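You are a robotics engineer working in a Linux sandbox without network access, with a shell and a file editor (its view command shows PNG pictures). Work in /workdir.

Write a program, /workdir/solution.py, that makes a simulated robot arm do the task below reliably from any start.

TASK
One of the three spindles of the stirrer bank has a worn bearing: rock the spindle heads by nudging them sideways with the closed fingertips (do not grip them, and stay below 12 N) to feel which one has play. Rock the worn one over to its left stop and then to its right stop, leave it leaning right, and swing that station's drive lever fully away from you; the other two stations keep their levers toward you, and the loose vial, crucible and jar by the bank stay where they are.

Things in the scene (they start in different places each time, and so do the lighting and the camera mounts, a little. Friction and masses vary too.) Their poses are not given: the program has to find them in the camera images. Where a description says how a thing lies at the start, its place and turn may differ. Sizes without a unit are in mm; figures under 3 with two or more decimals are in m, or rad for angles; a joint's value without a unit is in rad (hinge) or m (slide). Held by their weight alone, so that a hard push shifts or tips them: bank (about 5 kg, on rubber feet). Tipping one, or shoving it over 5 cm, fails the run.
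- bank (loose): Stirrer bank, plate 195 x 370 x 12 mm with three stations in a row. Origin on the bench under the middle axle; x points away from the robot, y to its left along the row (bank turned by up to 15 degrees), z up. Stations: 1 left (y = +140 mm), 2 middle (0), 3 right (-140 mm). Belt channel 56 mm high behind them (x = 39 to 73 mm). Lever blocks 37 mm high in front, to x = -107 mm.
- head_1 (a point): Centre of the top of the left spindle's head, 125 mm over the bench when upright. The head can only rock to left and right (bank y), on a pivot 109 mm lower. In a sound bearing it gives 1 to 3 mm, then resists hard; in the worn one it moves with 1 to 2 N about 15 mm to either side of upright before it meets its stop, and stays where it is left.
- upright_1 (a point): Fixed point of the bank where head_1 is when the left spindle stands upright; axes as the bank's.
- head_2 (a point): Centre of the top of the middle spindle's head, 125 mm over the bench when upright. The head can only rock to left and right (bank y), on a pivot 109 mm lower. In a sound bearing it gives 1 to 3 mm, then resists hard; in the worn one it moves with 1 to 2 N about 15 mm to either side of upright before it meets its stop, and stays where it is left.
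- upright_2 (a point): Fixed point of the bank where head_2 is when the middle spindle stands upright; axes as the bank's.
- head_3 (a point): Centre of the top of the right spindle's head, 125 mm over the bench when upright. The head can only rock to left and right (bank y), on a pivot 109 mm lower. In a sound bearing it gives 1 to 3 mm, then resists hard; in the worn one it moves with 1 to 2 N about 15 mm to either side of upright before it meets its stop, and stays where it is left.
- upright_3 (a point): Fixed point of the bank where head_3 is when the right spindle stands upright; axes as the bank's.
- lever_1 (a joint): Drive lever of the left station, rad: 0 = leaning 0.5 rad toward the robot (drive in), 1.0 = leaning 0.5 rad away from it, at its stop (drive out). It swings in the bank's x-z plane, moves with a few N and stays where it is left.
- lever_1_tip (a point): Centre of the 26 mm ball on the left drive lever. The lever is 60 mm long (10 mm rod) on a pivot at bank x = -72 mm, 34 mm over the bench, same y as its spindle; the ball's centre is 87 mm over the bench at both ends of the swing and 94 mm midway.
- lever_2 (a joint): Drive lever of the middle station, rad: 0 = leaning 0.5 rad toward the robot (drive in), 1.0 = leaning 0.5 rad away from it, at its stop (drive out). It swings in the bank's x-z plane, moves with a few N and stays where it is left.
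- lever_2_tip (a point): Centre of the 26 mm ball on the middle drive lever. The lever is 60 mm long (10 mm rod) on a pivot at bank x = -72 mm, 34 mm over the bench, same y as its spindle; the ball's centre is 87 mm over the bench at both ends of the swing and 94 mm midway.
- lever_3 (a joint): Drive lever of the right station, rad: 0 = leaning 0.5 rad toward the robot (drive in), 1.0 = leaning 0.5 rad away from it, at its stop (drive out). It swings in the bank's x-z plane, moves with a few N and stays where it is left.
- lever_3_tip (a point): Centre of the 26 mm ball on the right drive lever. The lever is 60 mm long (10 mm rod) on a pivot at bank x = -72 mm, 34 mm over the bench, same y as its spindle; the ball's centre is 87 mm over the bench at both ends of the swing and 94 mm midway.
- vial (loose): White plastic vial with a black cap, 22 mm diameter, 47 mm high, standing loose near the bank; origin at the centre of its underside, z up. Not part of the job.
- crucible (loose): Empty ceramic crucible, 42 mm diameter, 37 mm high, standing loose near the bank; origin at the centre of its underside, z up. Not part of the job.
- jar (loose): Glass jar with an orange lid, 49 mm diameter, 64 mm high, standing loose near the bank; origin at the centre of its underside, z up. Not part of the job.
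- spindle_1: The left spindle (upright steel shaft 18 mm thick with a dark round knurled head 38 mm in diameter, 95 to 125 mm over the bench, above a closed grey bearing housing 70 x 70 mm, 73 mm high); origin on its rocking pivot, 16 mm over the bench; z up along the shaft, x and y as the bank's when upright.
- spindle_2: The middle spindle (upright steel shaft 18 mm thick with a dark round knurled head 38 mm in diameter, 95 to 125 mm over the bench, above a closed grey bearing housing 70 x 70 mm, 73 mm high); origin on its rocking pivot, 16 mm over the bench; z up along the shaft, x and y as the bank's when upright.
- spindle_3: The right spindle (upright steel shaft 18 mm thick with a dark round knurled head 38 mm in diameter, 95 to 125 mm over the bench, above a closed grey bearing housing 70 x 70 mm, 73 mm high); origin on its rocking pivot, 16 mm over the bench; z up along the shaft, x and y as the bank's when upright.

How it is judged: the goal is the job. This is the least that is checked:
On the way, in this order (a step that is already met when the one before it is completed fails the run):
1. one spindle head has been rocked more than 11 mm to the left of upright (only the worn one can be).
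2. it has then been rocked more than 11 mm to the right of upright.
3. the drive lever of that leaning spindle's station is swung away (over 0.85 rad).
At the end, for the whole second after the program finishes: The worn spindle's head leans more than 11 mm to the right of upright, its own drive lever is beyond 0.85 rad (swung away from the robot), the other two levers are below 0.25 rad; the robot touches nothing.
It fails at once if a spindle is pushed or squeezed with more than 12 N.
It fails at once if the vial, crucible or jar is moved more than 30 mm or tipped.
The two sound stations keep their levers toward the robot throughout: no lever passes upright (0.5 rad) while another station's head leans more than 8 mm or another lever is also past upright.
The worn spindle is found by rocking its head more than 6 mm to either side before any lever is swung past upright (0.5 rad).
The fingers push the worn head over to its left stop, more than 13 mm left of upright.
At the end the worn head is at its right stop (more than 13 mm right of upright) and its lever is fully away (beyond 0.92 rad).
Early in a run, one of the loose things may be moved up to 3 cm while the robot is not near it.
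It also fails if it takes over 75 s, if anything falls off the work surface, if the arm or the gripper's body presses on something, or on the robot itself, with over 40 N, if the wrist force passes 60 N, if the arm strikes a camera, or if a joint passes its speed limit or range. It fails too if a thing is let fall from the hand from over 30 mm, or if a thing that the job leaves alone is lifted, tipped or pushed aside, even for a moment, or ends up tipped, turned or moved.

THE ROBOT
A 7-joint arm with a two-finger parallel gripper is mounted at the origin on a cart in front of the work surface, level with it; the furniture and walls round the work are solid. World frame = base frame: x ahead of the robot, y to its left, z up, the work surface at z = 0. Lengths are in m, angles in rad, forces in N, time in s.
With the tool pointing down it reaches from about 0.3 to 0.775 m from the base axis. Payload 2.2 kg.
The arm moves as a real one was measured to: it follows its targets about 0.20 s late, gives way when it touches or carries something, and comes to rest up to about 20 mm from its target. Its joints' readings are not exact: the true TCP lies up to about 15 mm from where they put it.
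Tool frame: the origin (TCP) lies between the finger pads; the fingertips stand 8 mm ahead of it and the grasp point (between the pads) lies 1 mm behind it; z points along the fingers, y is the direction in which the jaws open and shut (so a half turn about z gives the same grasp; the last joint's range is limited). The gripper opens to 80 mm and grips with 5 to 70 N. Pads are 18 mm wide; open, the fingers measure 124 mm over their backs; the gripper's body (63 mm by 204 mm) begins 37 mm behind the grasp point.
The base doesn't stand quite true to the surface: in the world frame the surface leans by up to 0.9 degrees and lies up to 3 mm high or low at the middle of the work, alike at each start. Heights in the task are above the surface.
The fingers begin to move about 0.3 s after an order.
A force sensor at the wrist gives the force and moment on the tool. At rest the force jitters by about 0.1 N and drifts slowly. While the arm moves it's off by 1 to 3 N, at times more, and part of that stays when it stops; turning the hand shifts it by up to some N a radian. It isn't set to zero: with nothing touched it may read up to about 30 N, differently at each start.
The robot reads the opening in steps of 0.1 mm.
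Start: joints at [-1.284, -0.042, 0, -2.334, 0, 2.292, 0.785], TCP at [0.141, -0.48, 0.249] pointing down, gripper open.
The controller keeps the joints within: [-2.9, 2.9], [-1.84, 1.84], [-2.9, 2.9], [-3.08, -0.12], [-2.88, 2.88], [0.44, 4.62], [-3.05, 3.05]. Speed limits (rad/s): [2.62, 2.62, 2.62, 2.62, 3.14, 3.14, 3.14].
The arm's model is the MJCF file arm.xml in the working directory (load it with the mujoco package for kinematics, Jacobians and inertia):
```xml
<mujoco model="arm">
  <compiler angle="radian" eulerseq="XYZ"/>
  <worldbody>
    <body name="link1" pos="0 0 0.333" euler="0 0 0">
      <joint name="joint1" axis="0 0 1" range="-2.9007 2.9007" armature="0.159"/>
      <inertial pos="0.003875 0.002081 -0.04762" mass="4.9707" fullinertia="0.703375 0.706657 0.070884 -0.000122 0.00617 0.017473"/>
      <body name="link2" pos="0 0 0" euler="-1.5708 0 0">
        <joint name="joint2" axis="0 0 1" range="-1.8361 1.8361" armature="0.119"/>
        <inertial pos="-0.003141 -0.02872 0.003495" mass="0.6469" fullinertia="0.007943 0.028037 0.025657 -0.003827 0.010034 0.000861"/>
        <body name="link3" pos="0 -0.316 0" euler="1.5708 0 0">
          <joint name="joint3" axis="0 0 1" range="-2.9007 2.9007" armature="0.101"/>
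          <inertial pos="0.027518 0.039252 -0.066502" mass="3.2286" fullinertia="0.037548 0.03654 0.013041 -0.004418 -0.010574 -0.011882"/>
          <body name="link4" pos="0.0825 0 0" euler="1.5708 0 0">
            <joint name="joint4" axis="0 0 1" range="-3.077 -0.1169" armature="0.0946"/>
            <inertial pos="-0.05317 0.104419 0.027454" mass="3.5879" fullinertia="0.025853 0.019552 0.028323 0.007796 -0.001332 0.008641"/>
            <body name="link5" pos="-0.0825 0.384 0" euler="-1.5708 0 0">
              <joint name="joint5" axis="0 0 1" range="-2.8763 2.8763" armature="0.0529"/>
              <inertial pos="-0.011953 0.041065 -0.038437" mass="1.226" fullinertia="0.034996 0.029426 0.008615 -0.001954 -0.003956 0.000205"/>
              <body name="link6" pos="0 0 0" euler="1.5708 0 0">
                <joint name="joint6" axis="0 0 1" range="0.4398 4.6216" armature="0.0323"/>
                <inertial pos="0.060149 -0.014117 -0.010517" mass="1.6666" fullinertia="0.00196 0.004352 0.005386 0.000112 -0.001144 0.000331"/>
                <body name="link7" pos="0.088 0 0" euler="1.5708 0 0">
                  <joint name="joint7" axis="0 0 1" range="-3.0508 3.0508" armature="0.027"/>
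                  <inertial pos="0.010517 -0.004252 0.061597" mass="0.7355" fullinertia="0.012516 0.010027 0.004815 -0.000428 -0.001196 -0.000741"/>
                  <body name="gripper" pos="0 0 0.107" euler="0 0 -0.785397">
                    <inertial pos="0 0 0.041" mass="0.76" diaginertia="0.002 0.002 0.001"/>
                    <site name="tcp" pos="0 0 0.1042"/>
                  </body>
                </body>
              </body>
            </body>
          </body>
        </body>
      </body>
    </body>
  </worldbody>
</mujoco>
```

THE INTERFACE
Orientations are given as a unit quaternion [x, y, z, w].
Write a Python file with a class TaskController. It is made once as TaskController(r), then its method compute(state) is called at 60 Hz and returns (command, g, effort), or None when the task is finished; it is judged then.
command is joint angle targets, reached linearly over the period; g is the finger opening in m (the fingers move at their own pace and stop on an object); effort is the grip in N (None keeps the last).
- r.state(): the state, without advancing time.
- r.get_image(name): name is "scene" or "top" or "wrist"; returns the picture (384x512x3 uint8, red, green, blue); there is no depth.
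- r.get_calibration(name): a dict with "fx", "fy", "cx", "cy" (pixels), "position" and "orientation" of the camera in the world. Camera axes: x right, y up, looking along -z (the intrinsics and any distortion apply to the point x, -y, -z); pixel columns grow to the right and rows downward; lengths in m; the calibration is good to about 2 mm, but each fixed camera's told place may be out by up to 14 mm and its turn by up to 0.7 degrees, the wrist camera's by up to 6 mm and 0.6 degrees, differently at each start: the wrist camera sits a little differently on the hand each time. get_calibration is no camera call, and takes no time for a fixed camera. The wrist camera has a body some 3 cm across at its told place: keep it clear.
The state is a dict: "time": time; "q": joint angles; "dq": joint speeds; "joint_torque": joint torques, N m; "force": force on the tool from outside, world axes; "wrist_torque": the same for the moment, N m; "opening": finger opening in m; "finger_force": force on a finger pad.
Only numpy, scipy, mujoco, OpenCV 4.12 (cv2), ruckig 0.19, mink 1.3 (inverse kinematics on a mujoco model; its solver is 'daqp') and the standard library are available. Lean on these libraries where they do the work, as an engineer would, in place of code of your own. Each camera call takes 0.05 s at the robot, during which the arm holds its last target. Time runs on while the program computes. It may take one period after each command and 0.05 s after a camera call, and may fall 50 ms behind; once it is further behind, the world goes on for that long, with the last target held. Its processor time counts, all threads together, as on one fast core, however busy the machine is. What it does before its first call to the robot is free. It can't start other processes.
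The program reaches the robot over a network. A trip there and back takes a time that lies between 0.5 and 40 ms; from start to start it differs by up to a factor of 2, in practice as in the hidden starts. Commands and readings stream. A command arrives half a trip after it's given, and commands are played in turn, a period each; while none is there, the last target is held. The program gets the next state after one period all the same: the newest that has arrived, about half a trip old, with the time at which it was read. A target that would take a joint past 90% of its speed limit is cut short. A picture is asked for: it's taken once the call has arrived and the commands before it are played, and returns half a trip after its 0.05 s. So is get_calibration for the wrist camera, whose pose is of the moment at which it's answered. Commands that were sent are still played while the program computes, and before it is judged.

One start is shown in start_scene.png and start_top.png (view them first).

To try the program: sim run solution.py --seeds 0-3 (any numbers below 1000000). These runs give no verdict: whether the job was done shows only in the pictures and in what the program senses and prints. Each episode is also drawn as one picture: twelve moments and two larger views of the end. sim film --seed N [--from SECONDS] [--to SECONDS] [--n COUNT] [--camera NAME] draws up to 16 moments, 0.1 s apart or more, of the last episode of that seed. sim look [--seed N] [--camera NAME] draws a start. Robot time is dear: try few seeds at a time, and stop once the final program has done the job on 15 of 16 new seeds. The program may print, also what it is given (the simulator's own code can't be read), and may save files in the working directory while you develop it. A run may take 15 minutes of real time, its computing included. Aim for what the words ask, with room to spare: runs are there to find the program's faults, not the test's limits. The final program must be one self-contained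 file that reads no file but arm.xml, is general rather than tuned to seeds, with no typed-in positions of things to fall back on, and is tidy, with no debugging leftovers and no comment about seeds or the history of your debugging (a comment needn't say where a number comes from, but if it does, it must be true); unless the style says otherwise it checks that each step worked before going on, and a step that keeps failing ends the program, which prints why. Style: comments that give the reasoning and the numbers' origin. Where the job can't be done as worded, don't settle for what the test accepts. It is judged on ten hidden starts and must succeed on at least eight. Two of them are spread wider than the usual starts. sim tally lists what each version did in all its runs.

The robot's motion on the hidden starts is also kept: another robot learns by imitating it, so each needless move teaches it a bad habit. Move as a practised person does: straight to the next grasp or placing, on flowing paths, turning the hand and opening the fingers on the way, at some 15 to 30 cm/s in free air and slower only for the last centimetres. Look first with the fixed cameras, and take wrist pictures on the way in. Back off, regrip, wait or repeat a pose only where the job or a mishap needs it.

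View /workdir/start_scene.png

View /workdir/start_top.png

```bash
cd /workdir; ls -la; sim --help; sim run --help; sim look --help; sim film --help; nproc; python -V
```

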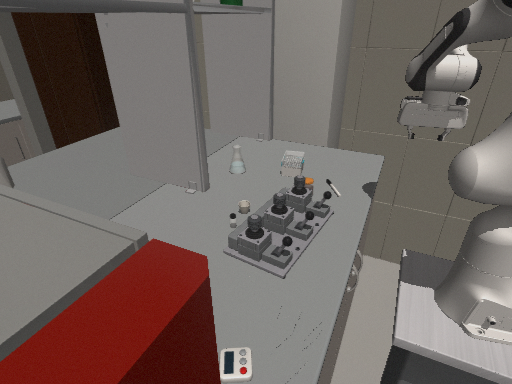

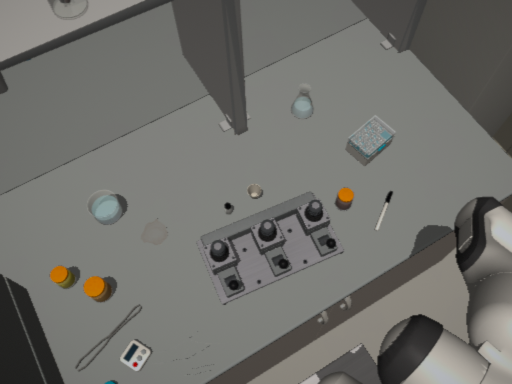

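```text
total 484
drwxr-xr-x  3 agent agent   4096 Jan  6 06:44 .
drwxr-xr-x 23 root  root    4096 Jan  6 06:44 ..
-rw-r--r--  1 agent agent   2539 Jan  1  1970 arm.xml
drwxr-xr-x  2 agent agent   4096 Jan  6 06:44 pics
-rw-r--r--  1 agent agent 293954 Jan  1  1970 start_scene.png
-rw-r--r--  1 agent agent 183391 Jan  1  1970 start_top.png
usage: sim [-h] {run,look,film,tally} ...

positional arguments:
  {run,look,film,tally}

options:
  -h, --help            show this help message and exit
usage: sim run [-h] [--seeds SEEDS] [--film] program

positional arguments:
  program

options:
  -h, --help     show this help message and exit
  --seeds SEEDS
  --film
usage: sim look [-h] [--seed SEED] [--camera CAMERA]

options:
  -h, --help       show this help message and exit
  --seed SEED
  --camera CAMERA
usage: sim film [-h] [--seed SEED] [--from START] [--to STOP] [--n N]
                [--camera CAMERA]

options:
  -h, --help       show this help message and exit
  --seed SEED
  --from START
  --to STOP
  --n N
  --camera CAMERA
4
Python 3.13.15
```

```bash
cd /workdir; for s in 0 1 2; do sim look --seed $s; done; sim look --seed 0 --camera wrist;  sim look --seed 0 --camera top; ls pics; sim tally
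python -c "
import cv2
a=cv2.imread('start_top.png')[170:320,180:380]; b=cv2.imread('start_scene.png')[150:300,180:380]
cv2.imwrite('z.png',cv2.resize(cv2.hconcat([a,b]),None,fx=4.5,fy=4.5,interpolation=cv2.INTER_CUBIC))"
```

View /workdir/z.png

```text
picture: /workdir/pics/look_1.png
picture: /workdir/pics/look_2.png
picture: /workdir/pics/look_3.png
picture: /workdir/pics/look_4.png
picture: /workdir/pics/look_5.png
look_1.png
look_2.png
look_3.png
look_4.png
look_5.png
no runs yet
```

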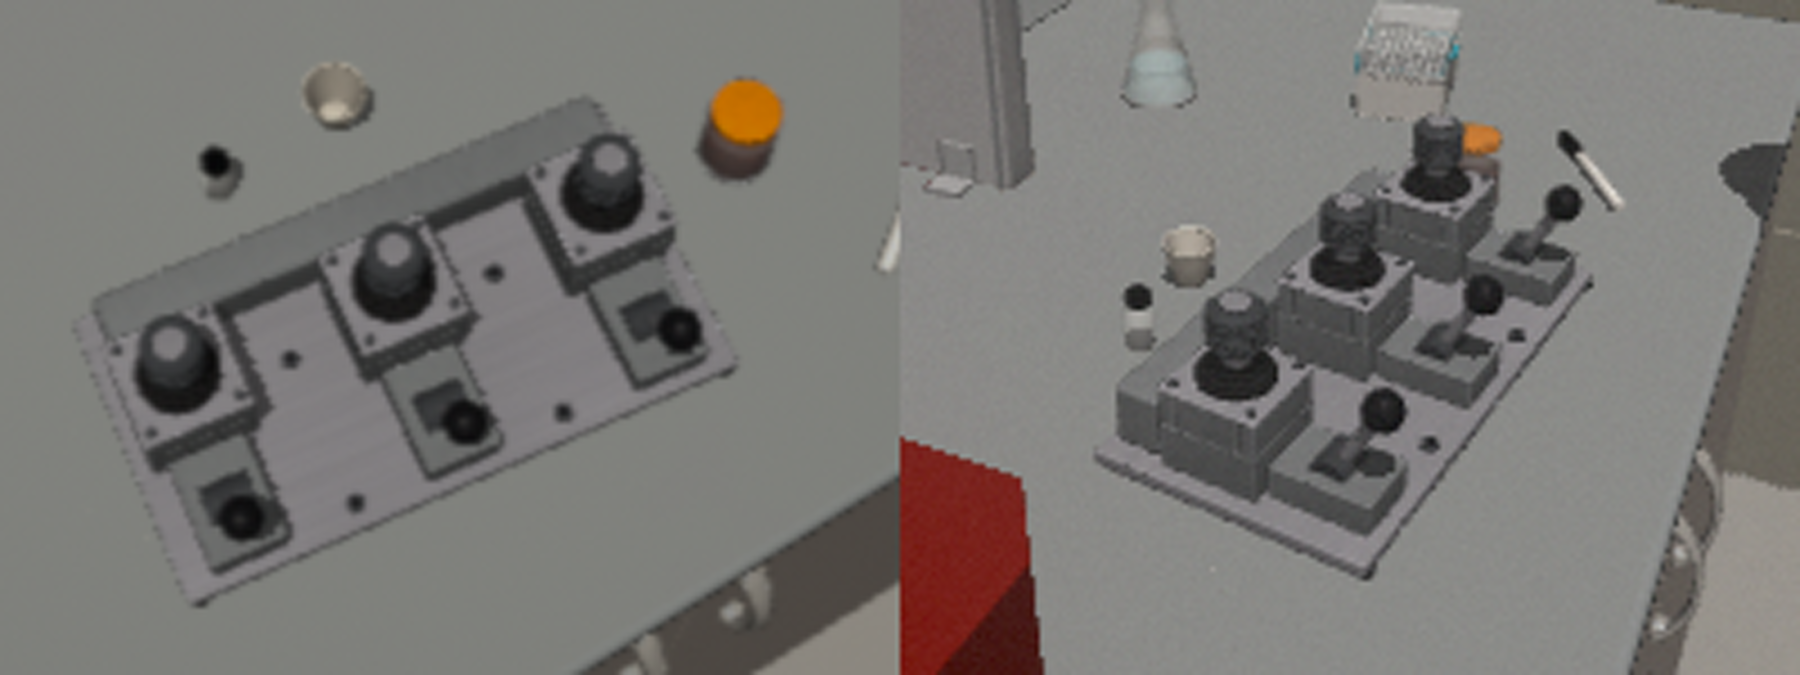

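```bash
cd /workdir; python -c "
import cv2
im=[cv2.imread(f'pics/look_{i}.png') for i in range(1,6)]
print([i.shape for i in im])"
```

View /workdir/pics/look_1.png

View /workdir/pics/look_4.png

```text
[(384, 512, 3), (384, 512, 3), (384, 512, 3), (384, 512, 3), (384, 512, 3)]
```

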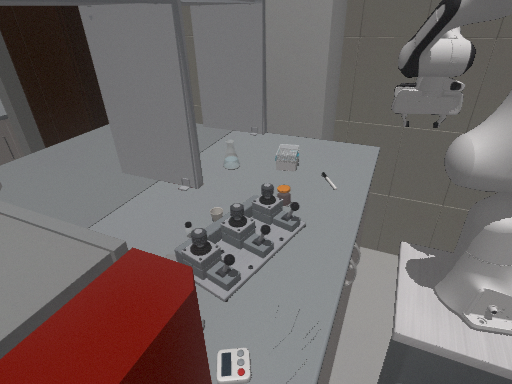

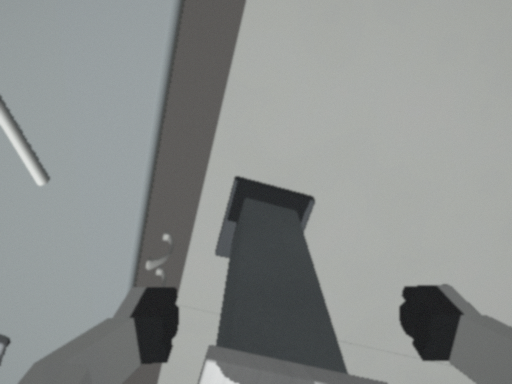

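```bash
cd /workdir; mkdir -p data; cat > grab.py <<'E'
import pickle, time, os
class TaskController:
    def __init__(s,r):
        s.r=r
    def compute(s,st):
        d={'st':st}
        for n in ('scene','top','wrist'):
            d[n]=(s.r.get_image(n),s.r.get_calibration(n))
            print(n,d[n][1])
        print(st, s.r.state()['time'])
        k=len([f for f in os.listdir('data') if f.startswith('g')])
        pickle.dump(d,open(f'data/g{time.time_ns()}.pkl','wb'))
        return None
E
sim run grab.py --seeds 0-7; ls data
```

```text
seed 0: ran (1.47 s)
  peaks (forces smoothed over 0.04 s; joint_speed as a share of its limit): {'wrist_N': 0.07, 'joint_speed': 0.0}
  printed:
    scene {'fx': 312.73752247593933, 'fy': 312.73752247593933, 'cx': 256.62906565221505, 'cy': 189.52248213435982, 'position': array([0.21852613, 0.64324498, 0.58539386]), 'orientation': array([-0.11559295,  0.48510884,  0.84997011, -0.1698779 ])}
    top {'fx': 493.5719121414402, 'fy': 493.5719121414402, 'cx': 257.73240925627033, 'cy': 195.54416513254284, 'position': array([0.12510855, 0.16148386, 1.29673201]), 'orientation': array([-0.11054695,  0.18242199,  0.83639479, -0.50492114])}
    wrist {'fx': 301.3950011643541, 'fy': 301.3950011643541, 'cx': 255.6902095130769, 'cy': 192.60850973409862, 'position': array([ 0.17064523, -0.54271865,  0.32861495]), 'orientation': array([ 0.02369153, -0.16397523,  0.97608203, -0.14076474])}
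    {'time': 0.0, 'q': array([-1.28410153e+00, -3.65823009e-02,  1.03410788e-04, -2.33763722e+00,
           -5.50840980e-08,  2.29199214e+00,  7.85403383e-01]), 'dq': array([-0.00162441, -0.00089177, -0.00151194, -0.00017452,  0.00081821,
            0.00235492,  0.00019642]), 'joint_torque': array([ -0.38302146, -28.02094076,  -0.3408317 ,  21.56625448,
             0.45562886,   2.5814049 ,   0.05221329]), 'force': array([  7.22525702,  14.17371127, -23.75925869]), 'wrist_torque': array([ 0.45918932, -0.00485536,  0.13447956]), 'finger_force': 0.0, 'opening': 0.08051799999999999} 0.175
seed 1: ran (1.47 s)
  peaks (forces smoothed over 0.04 s; joint_speed as a share of its limit): {'wrist_N': 0.07, 'joint_speed': 0.0}
  printed:
    scene {'fx': 312.73752247593933, 'fy': 312.73752247593933, 'cx': 256.62906565221505, 'cy': 189.52248213435982, 'position': array([0.2382234 , 0.66395493, 0.58061451]), 'orientation': array([-0.12174833,  0.48208518,  0.84538133, -0.1951964 ])}
    top {'fx': 493.5719121414402, 'fy': 493.5719121414402, 'cx': 257.73240925627033, 'cy': 195.54416513254284, 'position': array([0.11513605, 0.15378715, 1.28578048]), 'orientation': array([-0.10748034,  0.17282101,  0.85437545, -0.47814586])}
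    wrist {'fx': 301.3950011643541, 'fy': 301.3950011643541, 'cx': 255.6902095130769, 'cy': 192.60850973409862, 'position': array([ 0.1706449 , -0.54271902,  0.32861875]), 'orientation': array([ 0.02369149, -0.16397524,  0.97608206, -0.1407645 ])}
    {'time': 0.0, 'q': array([-1.28409940e+00, -3.65803474e-02,  1.00438115e-04, -2.33763934e+00,
            5.47060184e-07,  2.29199778e+00,  7.85399169e-01]), 'dq': array([-0.0013994 , -0.00032033,  0.00142372,  0.00115661,  0.00101135,
            0.00118695,  0.00063726]), 'joint_torque': array([ -0.37426533, -27.95578689,  -0.30950985,  21.6438129 ,
             0.51366712,   2.60642856,   0.05119316]), 'force': array([  2.18992692, -13.30775142,  -6.1211296 ]), 'wrist_torque': array([ 0.03162652, -0.02267879,  0.04140075]), 'finger_force': 0.0, 'opening': 0.08051799999999999} 0.175
seed 2: ran (1.47 s)
  peaks (forces smoothed over 0.04 s; joint_speed as a share of its limit): {'wrist_N': 0.07, 'joint_speed': 0.0}
  printed:
    scene {'fx': 312.73752247593933, 'fy': 312.73752247593933, 'cx': 256.62906565221505, 'cy': 189.52248213435982, 'position': array([0.21128952, 0.64939228, 0.58594303]), 'orientation': array([-0.11523356,  0.48084298,  0.84783414, -0.1915425 ])}
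    top {'fx': 493.5719121414402, 'fy': 493.5719121414402, 'cx': 257.73240925627033, 'cy': 195.54416513254284, 'position': array([0.10791664, 0.14252686, 1.32352137]), 'orientation': array([-0.11491107,  0.17543559,  0.84409972, -0.49347083])}
    wrist {'fx': 301.3950011643541, 'fy': 301.3950011643541, 'cx': 255.6902095130769, 'cy': 192.60850973409862, 'position': array([ 0.17065435, -0.54271265,  0.32861814]), 'orientation': array([ 0.02369153, -0.16397523,  0.97608203, -0.14076474])}
    {'time': 0.0, 'q': array([-1.28409653e+00, -3.65802745e-02,  1.01809059e-04, -2.33763741e+00,
           -1.77204435e-06,  2.29199949e+00,  7.85400590e-01]), 'dq': array([ 0.00087349,  0.00029359,  0.0006845 , -0.00129629,  0.00082141,
            0.00040183,  0.00016162]), 'joint_torque': array([-3.84196857e-01, -2.80155908e+01, -4.06887482e-01,  2.15655438e+01,
            4.73478463e-01,  2.58582680e+00, -1.82609365e-02]), 'force': array([ -0.53764999,  -5.23918497, -20.33514105]), 'wrist_torque': array([ 0.10021339, -0.30809135,  0.07519828]), 'finger_force': 0.0, 'opening': 0.08051799999999999} 0.1667
seed 3: ran (1.48 s)
  peaks (forces smoothed over 0.04 s; joint_speed as a share of its limit): {'wrist_N': 0.07, 'joint_speed': 0.0}
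  printed:
    scene {'fx': 312.73752247593933, 'fy': 312.73752247593933, 'cx': 256.62906565221505, 'cy': 189.52248213435982, 'position': array([0.22338002, 0.66288687, 0.59091588]), 'orientation': array([-0.11180163,  0.48802683,  0.84195487, -0.20110247])}
    top {'fx': 493.5719121414402, 'fy': 493.5719121414402, 'cx': 257.73240925627033, 'cy': 195.54416513254284, 'position': array([0.12232522, 0.14258285, 1.31694228]), 'orientation': array([-0.10600625,  0.17674242,  0.8398523 , -0.50216821])}
    wrist {'fx': 301.3950011643541, 'fy': 301.3950011643541, 'cx': 255.6902095130769, 'cy': 192.60850973409862, 'position': array([ 0.17064841, -0.5427166 ,  0.32861804]), 'orientation': array([ 0.02369156, -0.16397535,  0.97608202, -0.14076466])}
    {'time': 0.0, 'q': array([-1.28409860e+00, -3.65806580e-02,  9.96800523e-05, -2.33763766e+00,
            3.41593655e-06,  2.29199665e+00,  7.85401262e-01]), 'dq': array([ 7.03032671e-05,  5.97274511e-04, -5.41268520e-04, -9.38026076e-04,
            7.59328766e-05, -9.17243741e-04, -3.90419628e-05]), 'joint_torque': array([ -0.31804868, -27.9877678 ,  -0.37287136,  21.50604184,
             0.47178458,   2.62364375,   0.06479105]), 'force': array([ 6.62790827, -0.14865385,  0.38066265]), 'wrist_torque': array([-0.00769118, -0.09009591,  0.04653744]), 'finger_force': 0.0, 'opening': 0.08051799999999999} 0.1833
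seed 4: ran (1.48 s)
  peaks (forces smoothed over 0.04 s; joint_speed as a share of its limit): {'wrist_N': 0.07, 'joint_speed': 0.0}
  printed:
    scene {'fx': 312.73752247593933, 'fy': 312.73752247593933, 'cx': 256.62906565221505, 'cy': 189.52248213435982, 'position': array([0.22876836, 0.67131546, 0.60928615]), 'orientation': array([-0.11076763,  0.48105904,  0.84756167, -0.19481262])}
    top {'fx': 493.5719121414402, 'fy': 493.5719121414402, 'cx': 257.73240925627033, 'cy': 195.54416513254284, 'position': array([0.11905843, 0.15081599, 1.27894053]), 'orientation': array([-0.11348684,  0.18264738,  0.84737878, -0.48549961])}
    wrist {'fx': 301.3950011643541, 'fy': 301.3950011643541, 'cx': 255.6902095130769, 'cy': 192.60850973409862, 'position': array([ 0.17064152, -0.54272133,  0.32861938]), 'orientation': array([ 0.02369156, -0.16397535,  0.97608202, -0.14076466])}
    {'time': 0.0, 'q': array([-1.28409890e+00, -3.65802577e-02,  1.01207138e-04, -2.33763595e+00,
            9.91706189e-07,  2.29199651e+00,  7.85396636e-01]), 'dq': array([-5.30581824e-04, -9.37809083e-04, -9.44019969e-04,  1.88373006e-04,
            6.66073635e-04, -2.89240355e-04, -4.30314980e-05]), 'joint_torque': array([ -0.36081525, -28.06832011,  -0.3966807 ,  21.57749227,
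             0.44214527,   2.67160057,  -0.03404446]), 'force': array([-16.3570094 ,  -1.25708244,  -5.01154468]), 'wrist_torque': array([-0.06722385,  0.44626233,  0.15258034]), 'finger_force': 0.0, 'opening': 0.08051799999999999} 0.1833
seed 5: ran (1.48 s)
  peaks (forces smoothed over 0.04 s; joint_speed as a share of its limit): {'wrist_N': 0.07, 'joint_speed': 0.0}
  printed:
    scene {'fx': 312.73752247593933, 'fy': 312.73752247593933, 'cx': 256.62906565221505, 'cy': 189.52248213435982, 'position': array([0.22927355, 0.67595696, 0.58339782]), 'orientation': array([-0.12682312,  0.49848372,  0.83525173, -0.19438214])}
    top {'fx': 493.5719121414402, 'fy': 493.5719121414402, 'cx': 257.73240925627033, 'cy': 195.54416513254284, 'position': array([0.09556078, 0.14962787, 1.31099124]), 'orientation': array([-0.11495245,  0.18383054,  0.84001594, -0.49735851])}
    wrist {'fx': 301.3950011643541, 'fy': 301.3950011643541, 'cx': 255.6902095130769, 'cy': 192.60850973409862, 'position': array([ 0.17065474, -0.54271214,  0.32861609]), 'orientation': array([ 0.02369156, -0.16397535,  0.97608202, -0.14076466])}
    {'time': 0.0, 'q': array([-1.28409844e+00, -3.65825179e-02,  1.00652882e-04, -2.33764091e+00,
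            1.39663315e-06,  2.29199383e+00,  7.85395991e-01]), 'dq': array([-0.00084041, -0.00161847,  0.00023029, -0.00019851,  0.00075418,
           -0.00192168, -0.00093515]), 'joint_torque': array([ -0.33363973, -28.08414488,  -0.33696613,  21.47605189,
             0.4303881 ,   2.56964594,   0.07880161]), 'force': array([  3.36269986, -16.71452262,  -3.22506721]), 'wrist_torque': array([-1.11327801, -0.11383092, -0.55322698]), 'finger_force': 0.0, 'opening': 0.08051799999999999} 0.1833
seed 6: ran (1.47 s)
  peaks (forces smoothed over 0.04 s; joint_speed as a share of its limit): {'wrist_N': 0.07, 'joint_speed': 0.0}
  printed:
    scene {'fx': 312.73752247593933, 'fy': 312.73752247593933, 'cx': 256.62906565221505, 'cy': 189.52248213435982, 'position': array([0.23781084, 0.67791304, 0.60978325]), 'orientation': array([-0.12348519,  0.48602647,  0.84636432, -0.17943556])}
    top {'fx': 493.5719121414402, 'fy': 493.5719121414402, 'cx': 257.73240925627033, 'cy': 195.54416513254284, 'position': array([0.09971428, 0.13291713, 1.31770787]), 'orientation': array([-0.10699603,  0.17811973,  0.82628556, -0.523524  ])}
    wrist {'fx': 301.3950011643541, 'fy': 301.3950011643541, 'cx': 255.6902095130769, 'cy': 192.60850973409862, 'position': array([ 0.17064541, -0.54271871,  0.32861922]), 'orientation': array([ 0.02369149, -0.16397524,  0.97608206, -0.1407645 ])}
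    {'time': 0.0, 'q': array([-1.28410172e+00, -3.65828680e-02,  1.00575890e-04, -2.33763857e+00,
           -2.48043311e-06,  2.29199912e+00,  7.85399679e-01]), 'dq': array([ 1.57380829e-05, -1.05826559e-03, -7.28635085e-04,  3.02187246e-04,
            3.89109671e-04, -3.83248541e-04,  1.02686293e-04]), 'joint_torque': array([-3.05561595e-01, -2.79591631e+01, -3.38051146e-01,  2.15779425e+01,
            4.01598254e-01,  2.61922382e+00,  5.70398524e-03]), 'force': array([-7.51706402, 18.77065538,  2.11322357]), 'wrist_torque': array([ 0.5919234 ,  0.29339876, -0.49987991]), 'finger_force': 0.0, 'opening': 0.08051799999999999} 0.175
seed 7: ran (1.47 s)
  peaks (forces smoothed over 0.04 s; joint_speed as a share of its limit): {'wrist_N': 0.07, 'joint_speed': 0.0}
  printed:
    scene {'fx': 312.73752247593933, 'fy': 312.73752247593933, 'cx': 256.62906565221505, 'cy': 189.52248213435982, 'position': array([0.20256444, 0.65649892, 0.57706963]), 'orientation': array([-0.1255664 ,  0.49824533,  0.83637141, -0.19096476])}
    top {'fx': 493.5719121414402, 'fy': 493.5719121414402, 'cx': 257.73240925627033, 'cy': 195.54416513254284, 'position': array([0.11446103, 0.15848188, 1.28455264]), 'orientation': array([-0.11157552,  0.18658852,  0.85950842, -0.46258071])}
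    wrist {'fx': 301.3950011643541, 'fy': 301.3950011643541, 'cx': 255.6902095130769, 'cy': 192.60850973409862, 'position': array([ 0.17064079, -0.54272223,  0.32862594]), 'orientation': array([ 0.02369149, -0.16397524,  0.97608206, -0.1407645 ])}
    {'time': 0.0, 'q': array([-1.28410094e+00, -3.65801850e-02,  1.00121716e-04, -2.33764173e+00,
            1.00888954e-06,  2.29199452e+00,  7.85399567e-01]), 'dq': array([-1.60450267e-05, -1.19448771e-04,  1.02510424e-03, -1.05636310e-03,
            6.42946049e-04,  6.20961309e-04, -6.19241302e-04]), 'joint_torque': array([ -0.24933214, -28.06076885,  -0.44641211,  21.63823554,
             0.43735479,   2.51135783,   0.05700197]), 'force': array([  3.92697916, -13.19997125,   1.49576152]), 'wrist_torque': array([-0.31906193, -0.10340596, -0.11404466]), 'finger_force': 0.0, 'opening': 0.08051799999999999} 0.175
8 run
g1799217964974618842.pkl
g1799217965054960822.pkl
g1799217965474135341.pkl
g1799217967597596918.pkl
g1799217977464007042.pkl
g1799217977563491729.pkl
g1799217977828227482.pkl
g1799217980561278575.pkl
```

```bash
cd /workdir; cat > v.py <<'E'
import cv2,pickle,glob,numpy as np,mujoco
from scipy.spatial.transform import Rotation as Ro
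D=[pickle.load(open(f,'rb')) for f in sorted(glob.glob('data/g*.pkl'))]
for n in ('top','scene','wrist'):
    im=[d[n][0][...,::-1] for d in D]
    cv2.imwrite(f'm_{n}.png',np.vstack([np.hstack(im[:4]),np.hstack(im[4:])]))
m=mujoco.MjModel.from_xml_path('arm.xml');d=mujoco.MjData(m)
d.qpos[:]=D[0]['st']['q'];mujoco.mj_forward(m,d)
R=d.site_xmat[0].reshape(3,3);p=d.site_xpos[0]
c=D[0]['wrist'][1]
print(p,R);print(R.T@(c['position']-p));print(R.T@Ro.from_quat(c['orientation']).as_matrix())
E
python v.py
```

View /workdir/m_top.png

View /workdir/m_scene.png

View /workdir/m_wrist.png

```text
[ 0.14090396 -0.47773858  0.24512738] [[ 2.82872193e-01 -9.59154194e-01 -2.56005586e-03]
 [-9.59114844e-01 -2.82883777e-01  8.68820947e-03]
 [-9.05753082e-03 -2.26528259e-06 -9.99958980e-01]]
[ 0.06997693 -0.01015529 -0.08412801]
[[-3.32584172e-04  9.48022631e-01  3.18202734e-01]
 [ 9.99999941e-01  3.42392809e-04  2.51035590e-05]
 [-8.51515859e-05  3.18202724e-01 -9.48022689e-01]]
```

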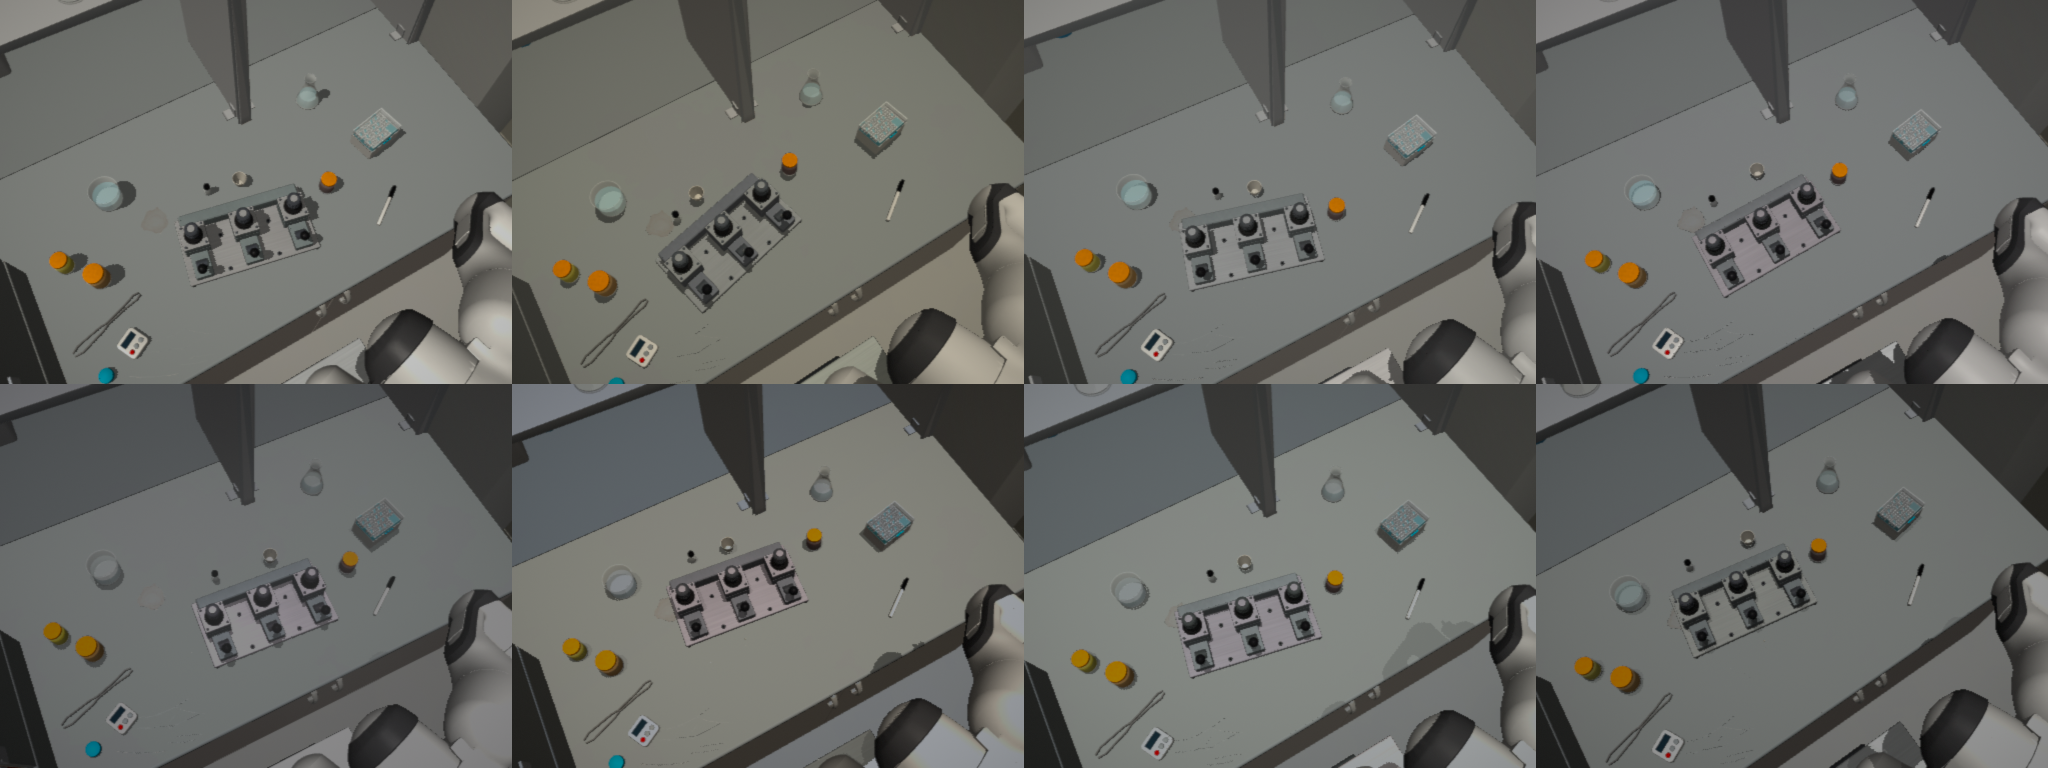

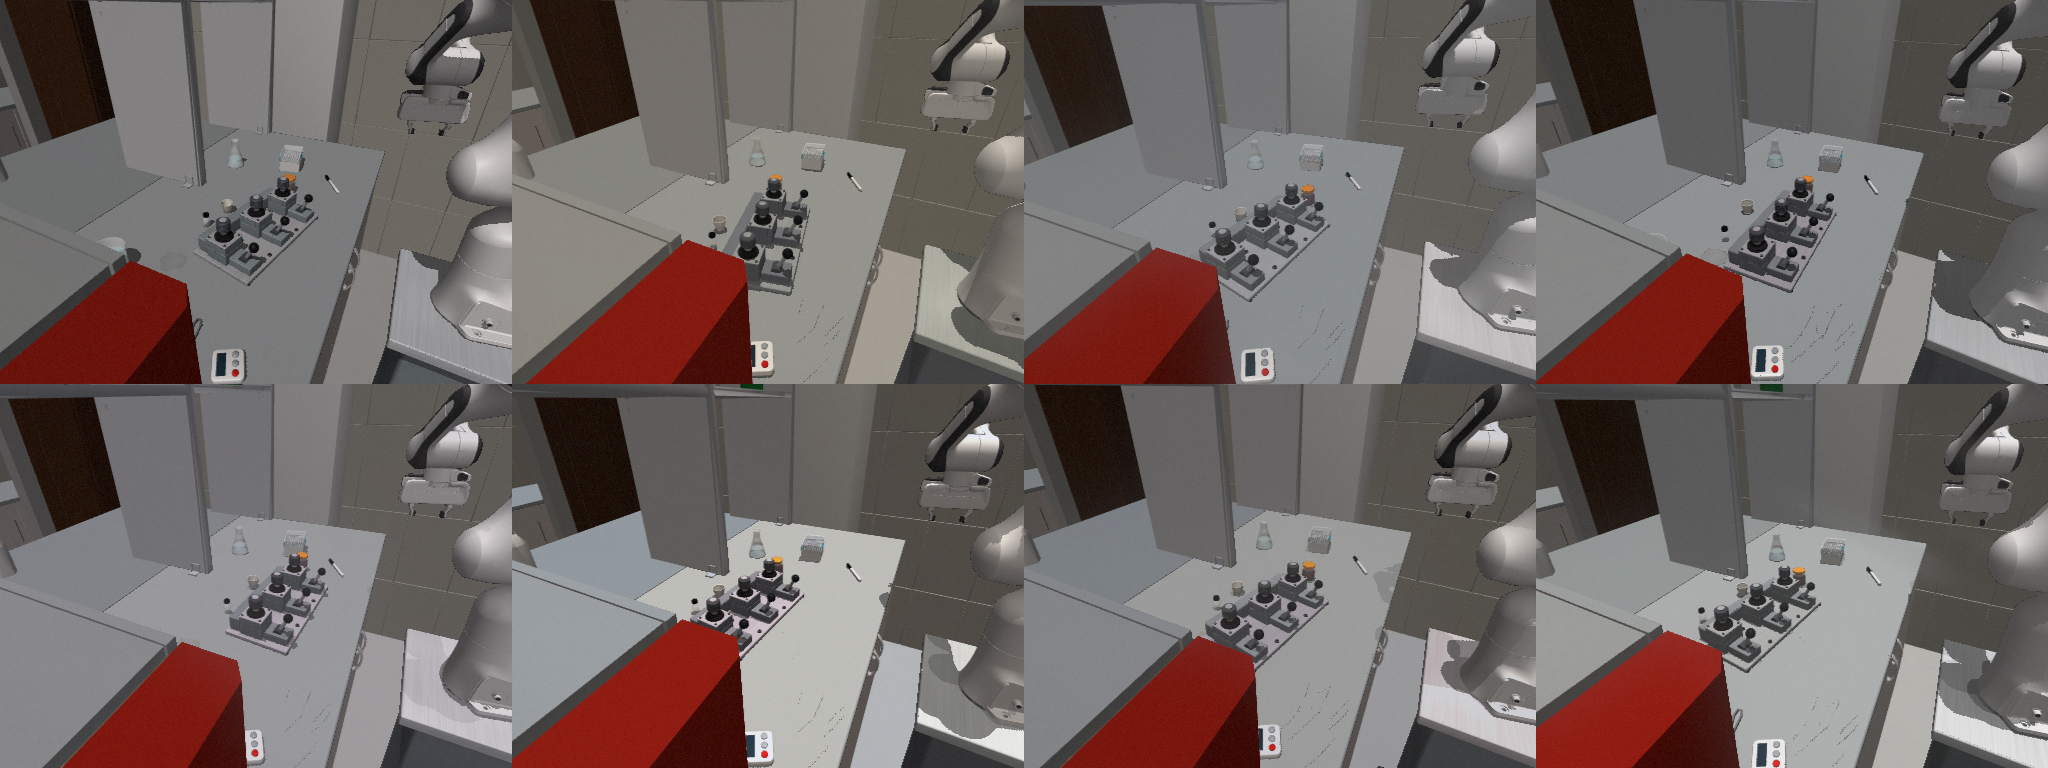

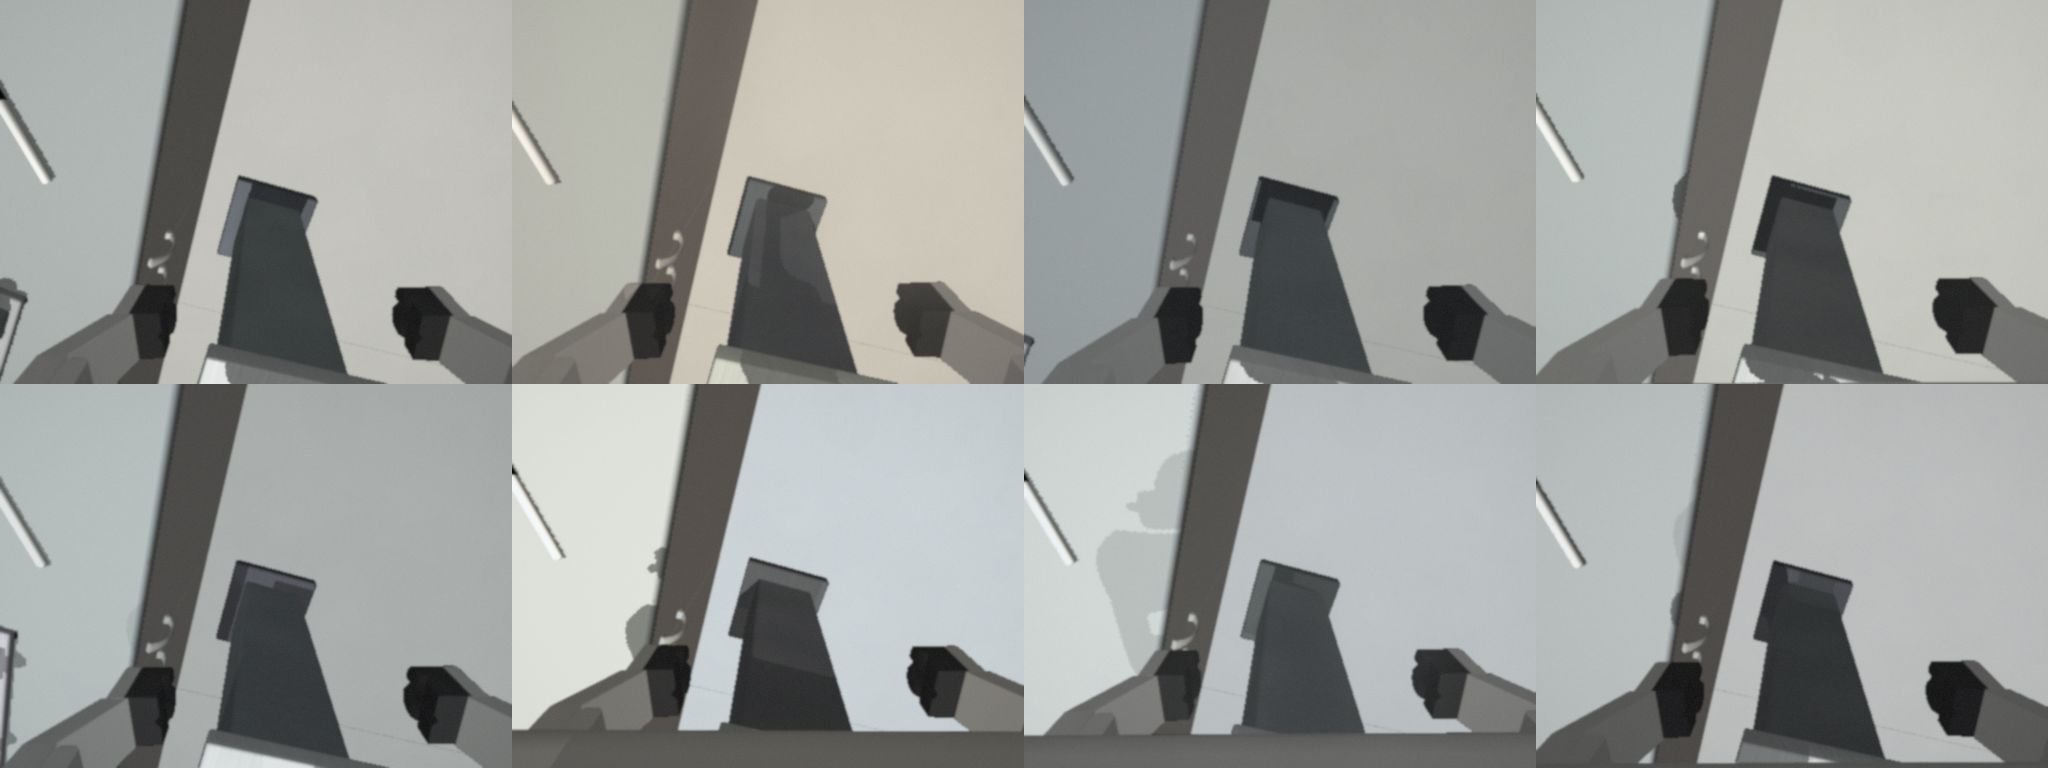

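```bash
cd /workdir; cat > vis0.py <<'E'
import cv2,numpy as np
from scipy.spatial.transform import Rotation
STATION_Y=np.array([.14,0,-.14])
BALL=np.array([-.072-.06*np.sin(.5),0,.034+.06*np.cos(.5)])
class View:
    def __init__(s,img,cal,p=None,R=None):
        s.img=img; s.grey=cv2.cvtColor(img,cv2.COLOR_RGB2GRAY).astype(np.float32)
        s.f=np.array([cal['fx'],cal['fy']]); s.c=np.array([cal['cx'],cal['cy']])
        s.p=np.array(cal['position']) if p is None else p
        s.R=Rotation.from_quat(cal['orientation']).as_matrix() if R is None else R
    def project(s,P):
        c=(P-s.p)@s.R*[1,-1,-1]
        return c[...,:2]/c[...,2:]*s.f+s.c
    def plan(s,o,cell,shape,z):
        K=np.array([[s.f[0],0,s.c[0]],[0,s.f[1],s.c[1]],[0,0,1]])
        H=K@np.diag([1,-1,-1])@s.R.T@np.column_stack([[cell,0,0],[0,cell,0],np.r_[o,z]-s.p])
        return cv2.warpPerspective(s.grey,H,shape,flags=cv2.INTER_LINEAR|cv2.WARP_INVERSE_MAP,borderMode=cv2.BORDER_REPLICATE)
def spot(plan,cell,r_in,r1,r2):
    n=int(r2/cell)+1
    d=np.hypot(*np.mgrid[-n:n+1,-n:n+1])*cell
    a=(d<=r_in).astype(np.float32);b=((d>=r1)&(d<=r2)).astype(np.float32)
    return cv2.filter2D(np.log(plan+8),-1,b/b.sum()-a/a.sum())
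def find(v):
    cell=.003;o=np.array([.2,-.5]);shape=(240,334)
    ball=spot(v.plan(o,cell,shape,BALL[2]),cell,.010,.016,.024)
    boot=spot(v.plan(o,cell,shape,.08),cell,.026,.030,.036)
    best=[]
    for yaw in np.radians(np.arange(-30,30.1,1)):
        R=np.array([[np.cos(yaw),-np.sin(yaw)],[np.sin(yaw),np.cos(yaw)]])
        L=[]
        for m,x in((ball,BALL[0]),(boot,0)):
            for y in STATION_Y:
                d=R@[x,y]/cell
                L.append(cv2.warpAffine(m,np.array([[1,0,d[0]],[0,1,d[1]]]),shape,flags=cv2.INTER_LINEAR|cv2.WARP_INVERSE_MAP))
        L=np.array(L);S=L.mean(0)+L.min(0)
        _,sc,_,ij=cv2.minMaxLoc(S)
        S2=S.copy()
        best.append((sc,*(o+cell*np.array(ij)),yaw,S))
    b=max(best,key=lambda b:b[0])
    S=np.max([x[4] for x in best],0);ij=((np.array(b[1:3])-o)/cell).astype(int);cv2.circle(S,tuple(map(int,ij)),10,0,-1)
    return b[:4],S.max()
if __name__=='__main__':
    import pickle,glob,time
    for f in sorted(glob.glob('data/g*.pkl')):
        d=pickle.load(open(f,'rb'))
        for n in('top','scene'):
            t=time.process_time();r=find(View(*d[n]));print(n,np.round(r[0],3),round(r[1],2),round(time.process_time()-t,3),end='  ')
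        print()
E
python vis0.py
```

```text
top [ 1.613  0.566 -0.041 -0.209] 0.64 0.517  scene [ 1.59   0.539 -0.005 -0.192] 0.73 0.42  
top [1.705 0.563 0.049 0.227] 0.65 0.408  scene [1.989 0.575 0.052 0.227] 0.73 0.404  
top [ 1.752  0.584  0.022 -0.262] 0.61 0.407  scene [ 1.284  0.566  0.028 -0.262] 0.48 0.392  
top [ 1.783  0.581 -0.005  0.035] 0.62 0.4  scene [2.24  0.581 0.016 0.052] 0.83 0.398  
top [ 1.304  0.542 -0.104 -0.052] 0.45 0.404  scene [ 1.587  0.551 -0.092 -0.052] 0.55 0.481  
top [ 2.067  0.662 -0.026 -0.105] 0.74 0.424  scene [ 2.65   0.677 -0.02  -0.087] 0.91 0.357  
top [ 1.897  0.587  0.016 -0.227] 0.68 0.41  scene [ 1.633  0.602  0.016 -0.192] 0.62 0.341  
top [ 2.22e+00  6.71e-01  1.00e-03 -1.40e-01] 0.75 0.36  scene [ 1.526  0.65   0.016 -0.157] 0.59 0.361
```

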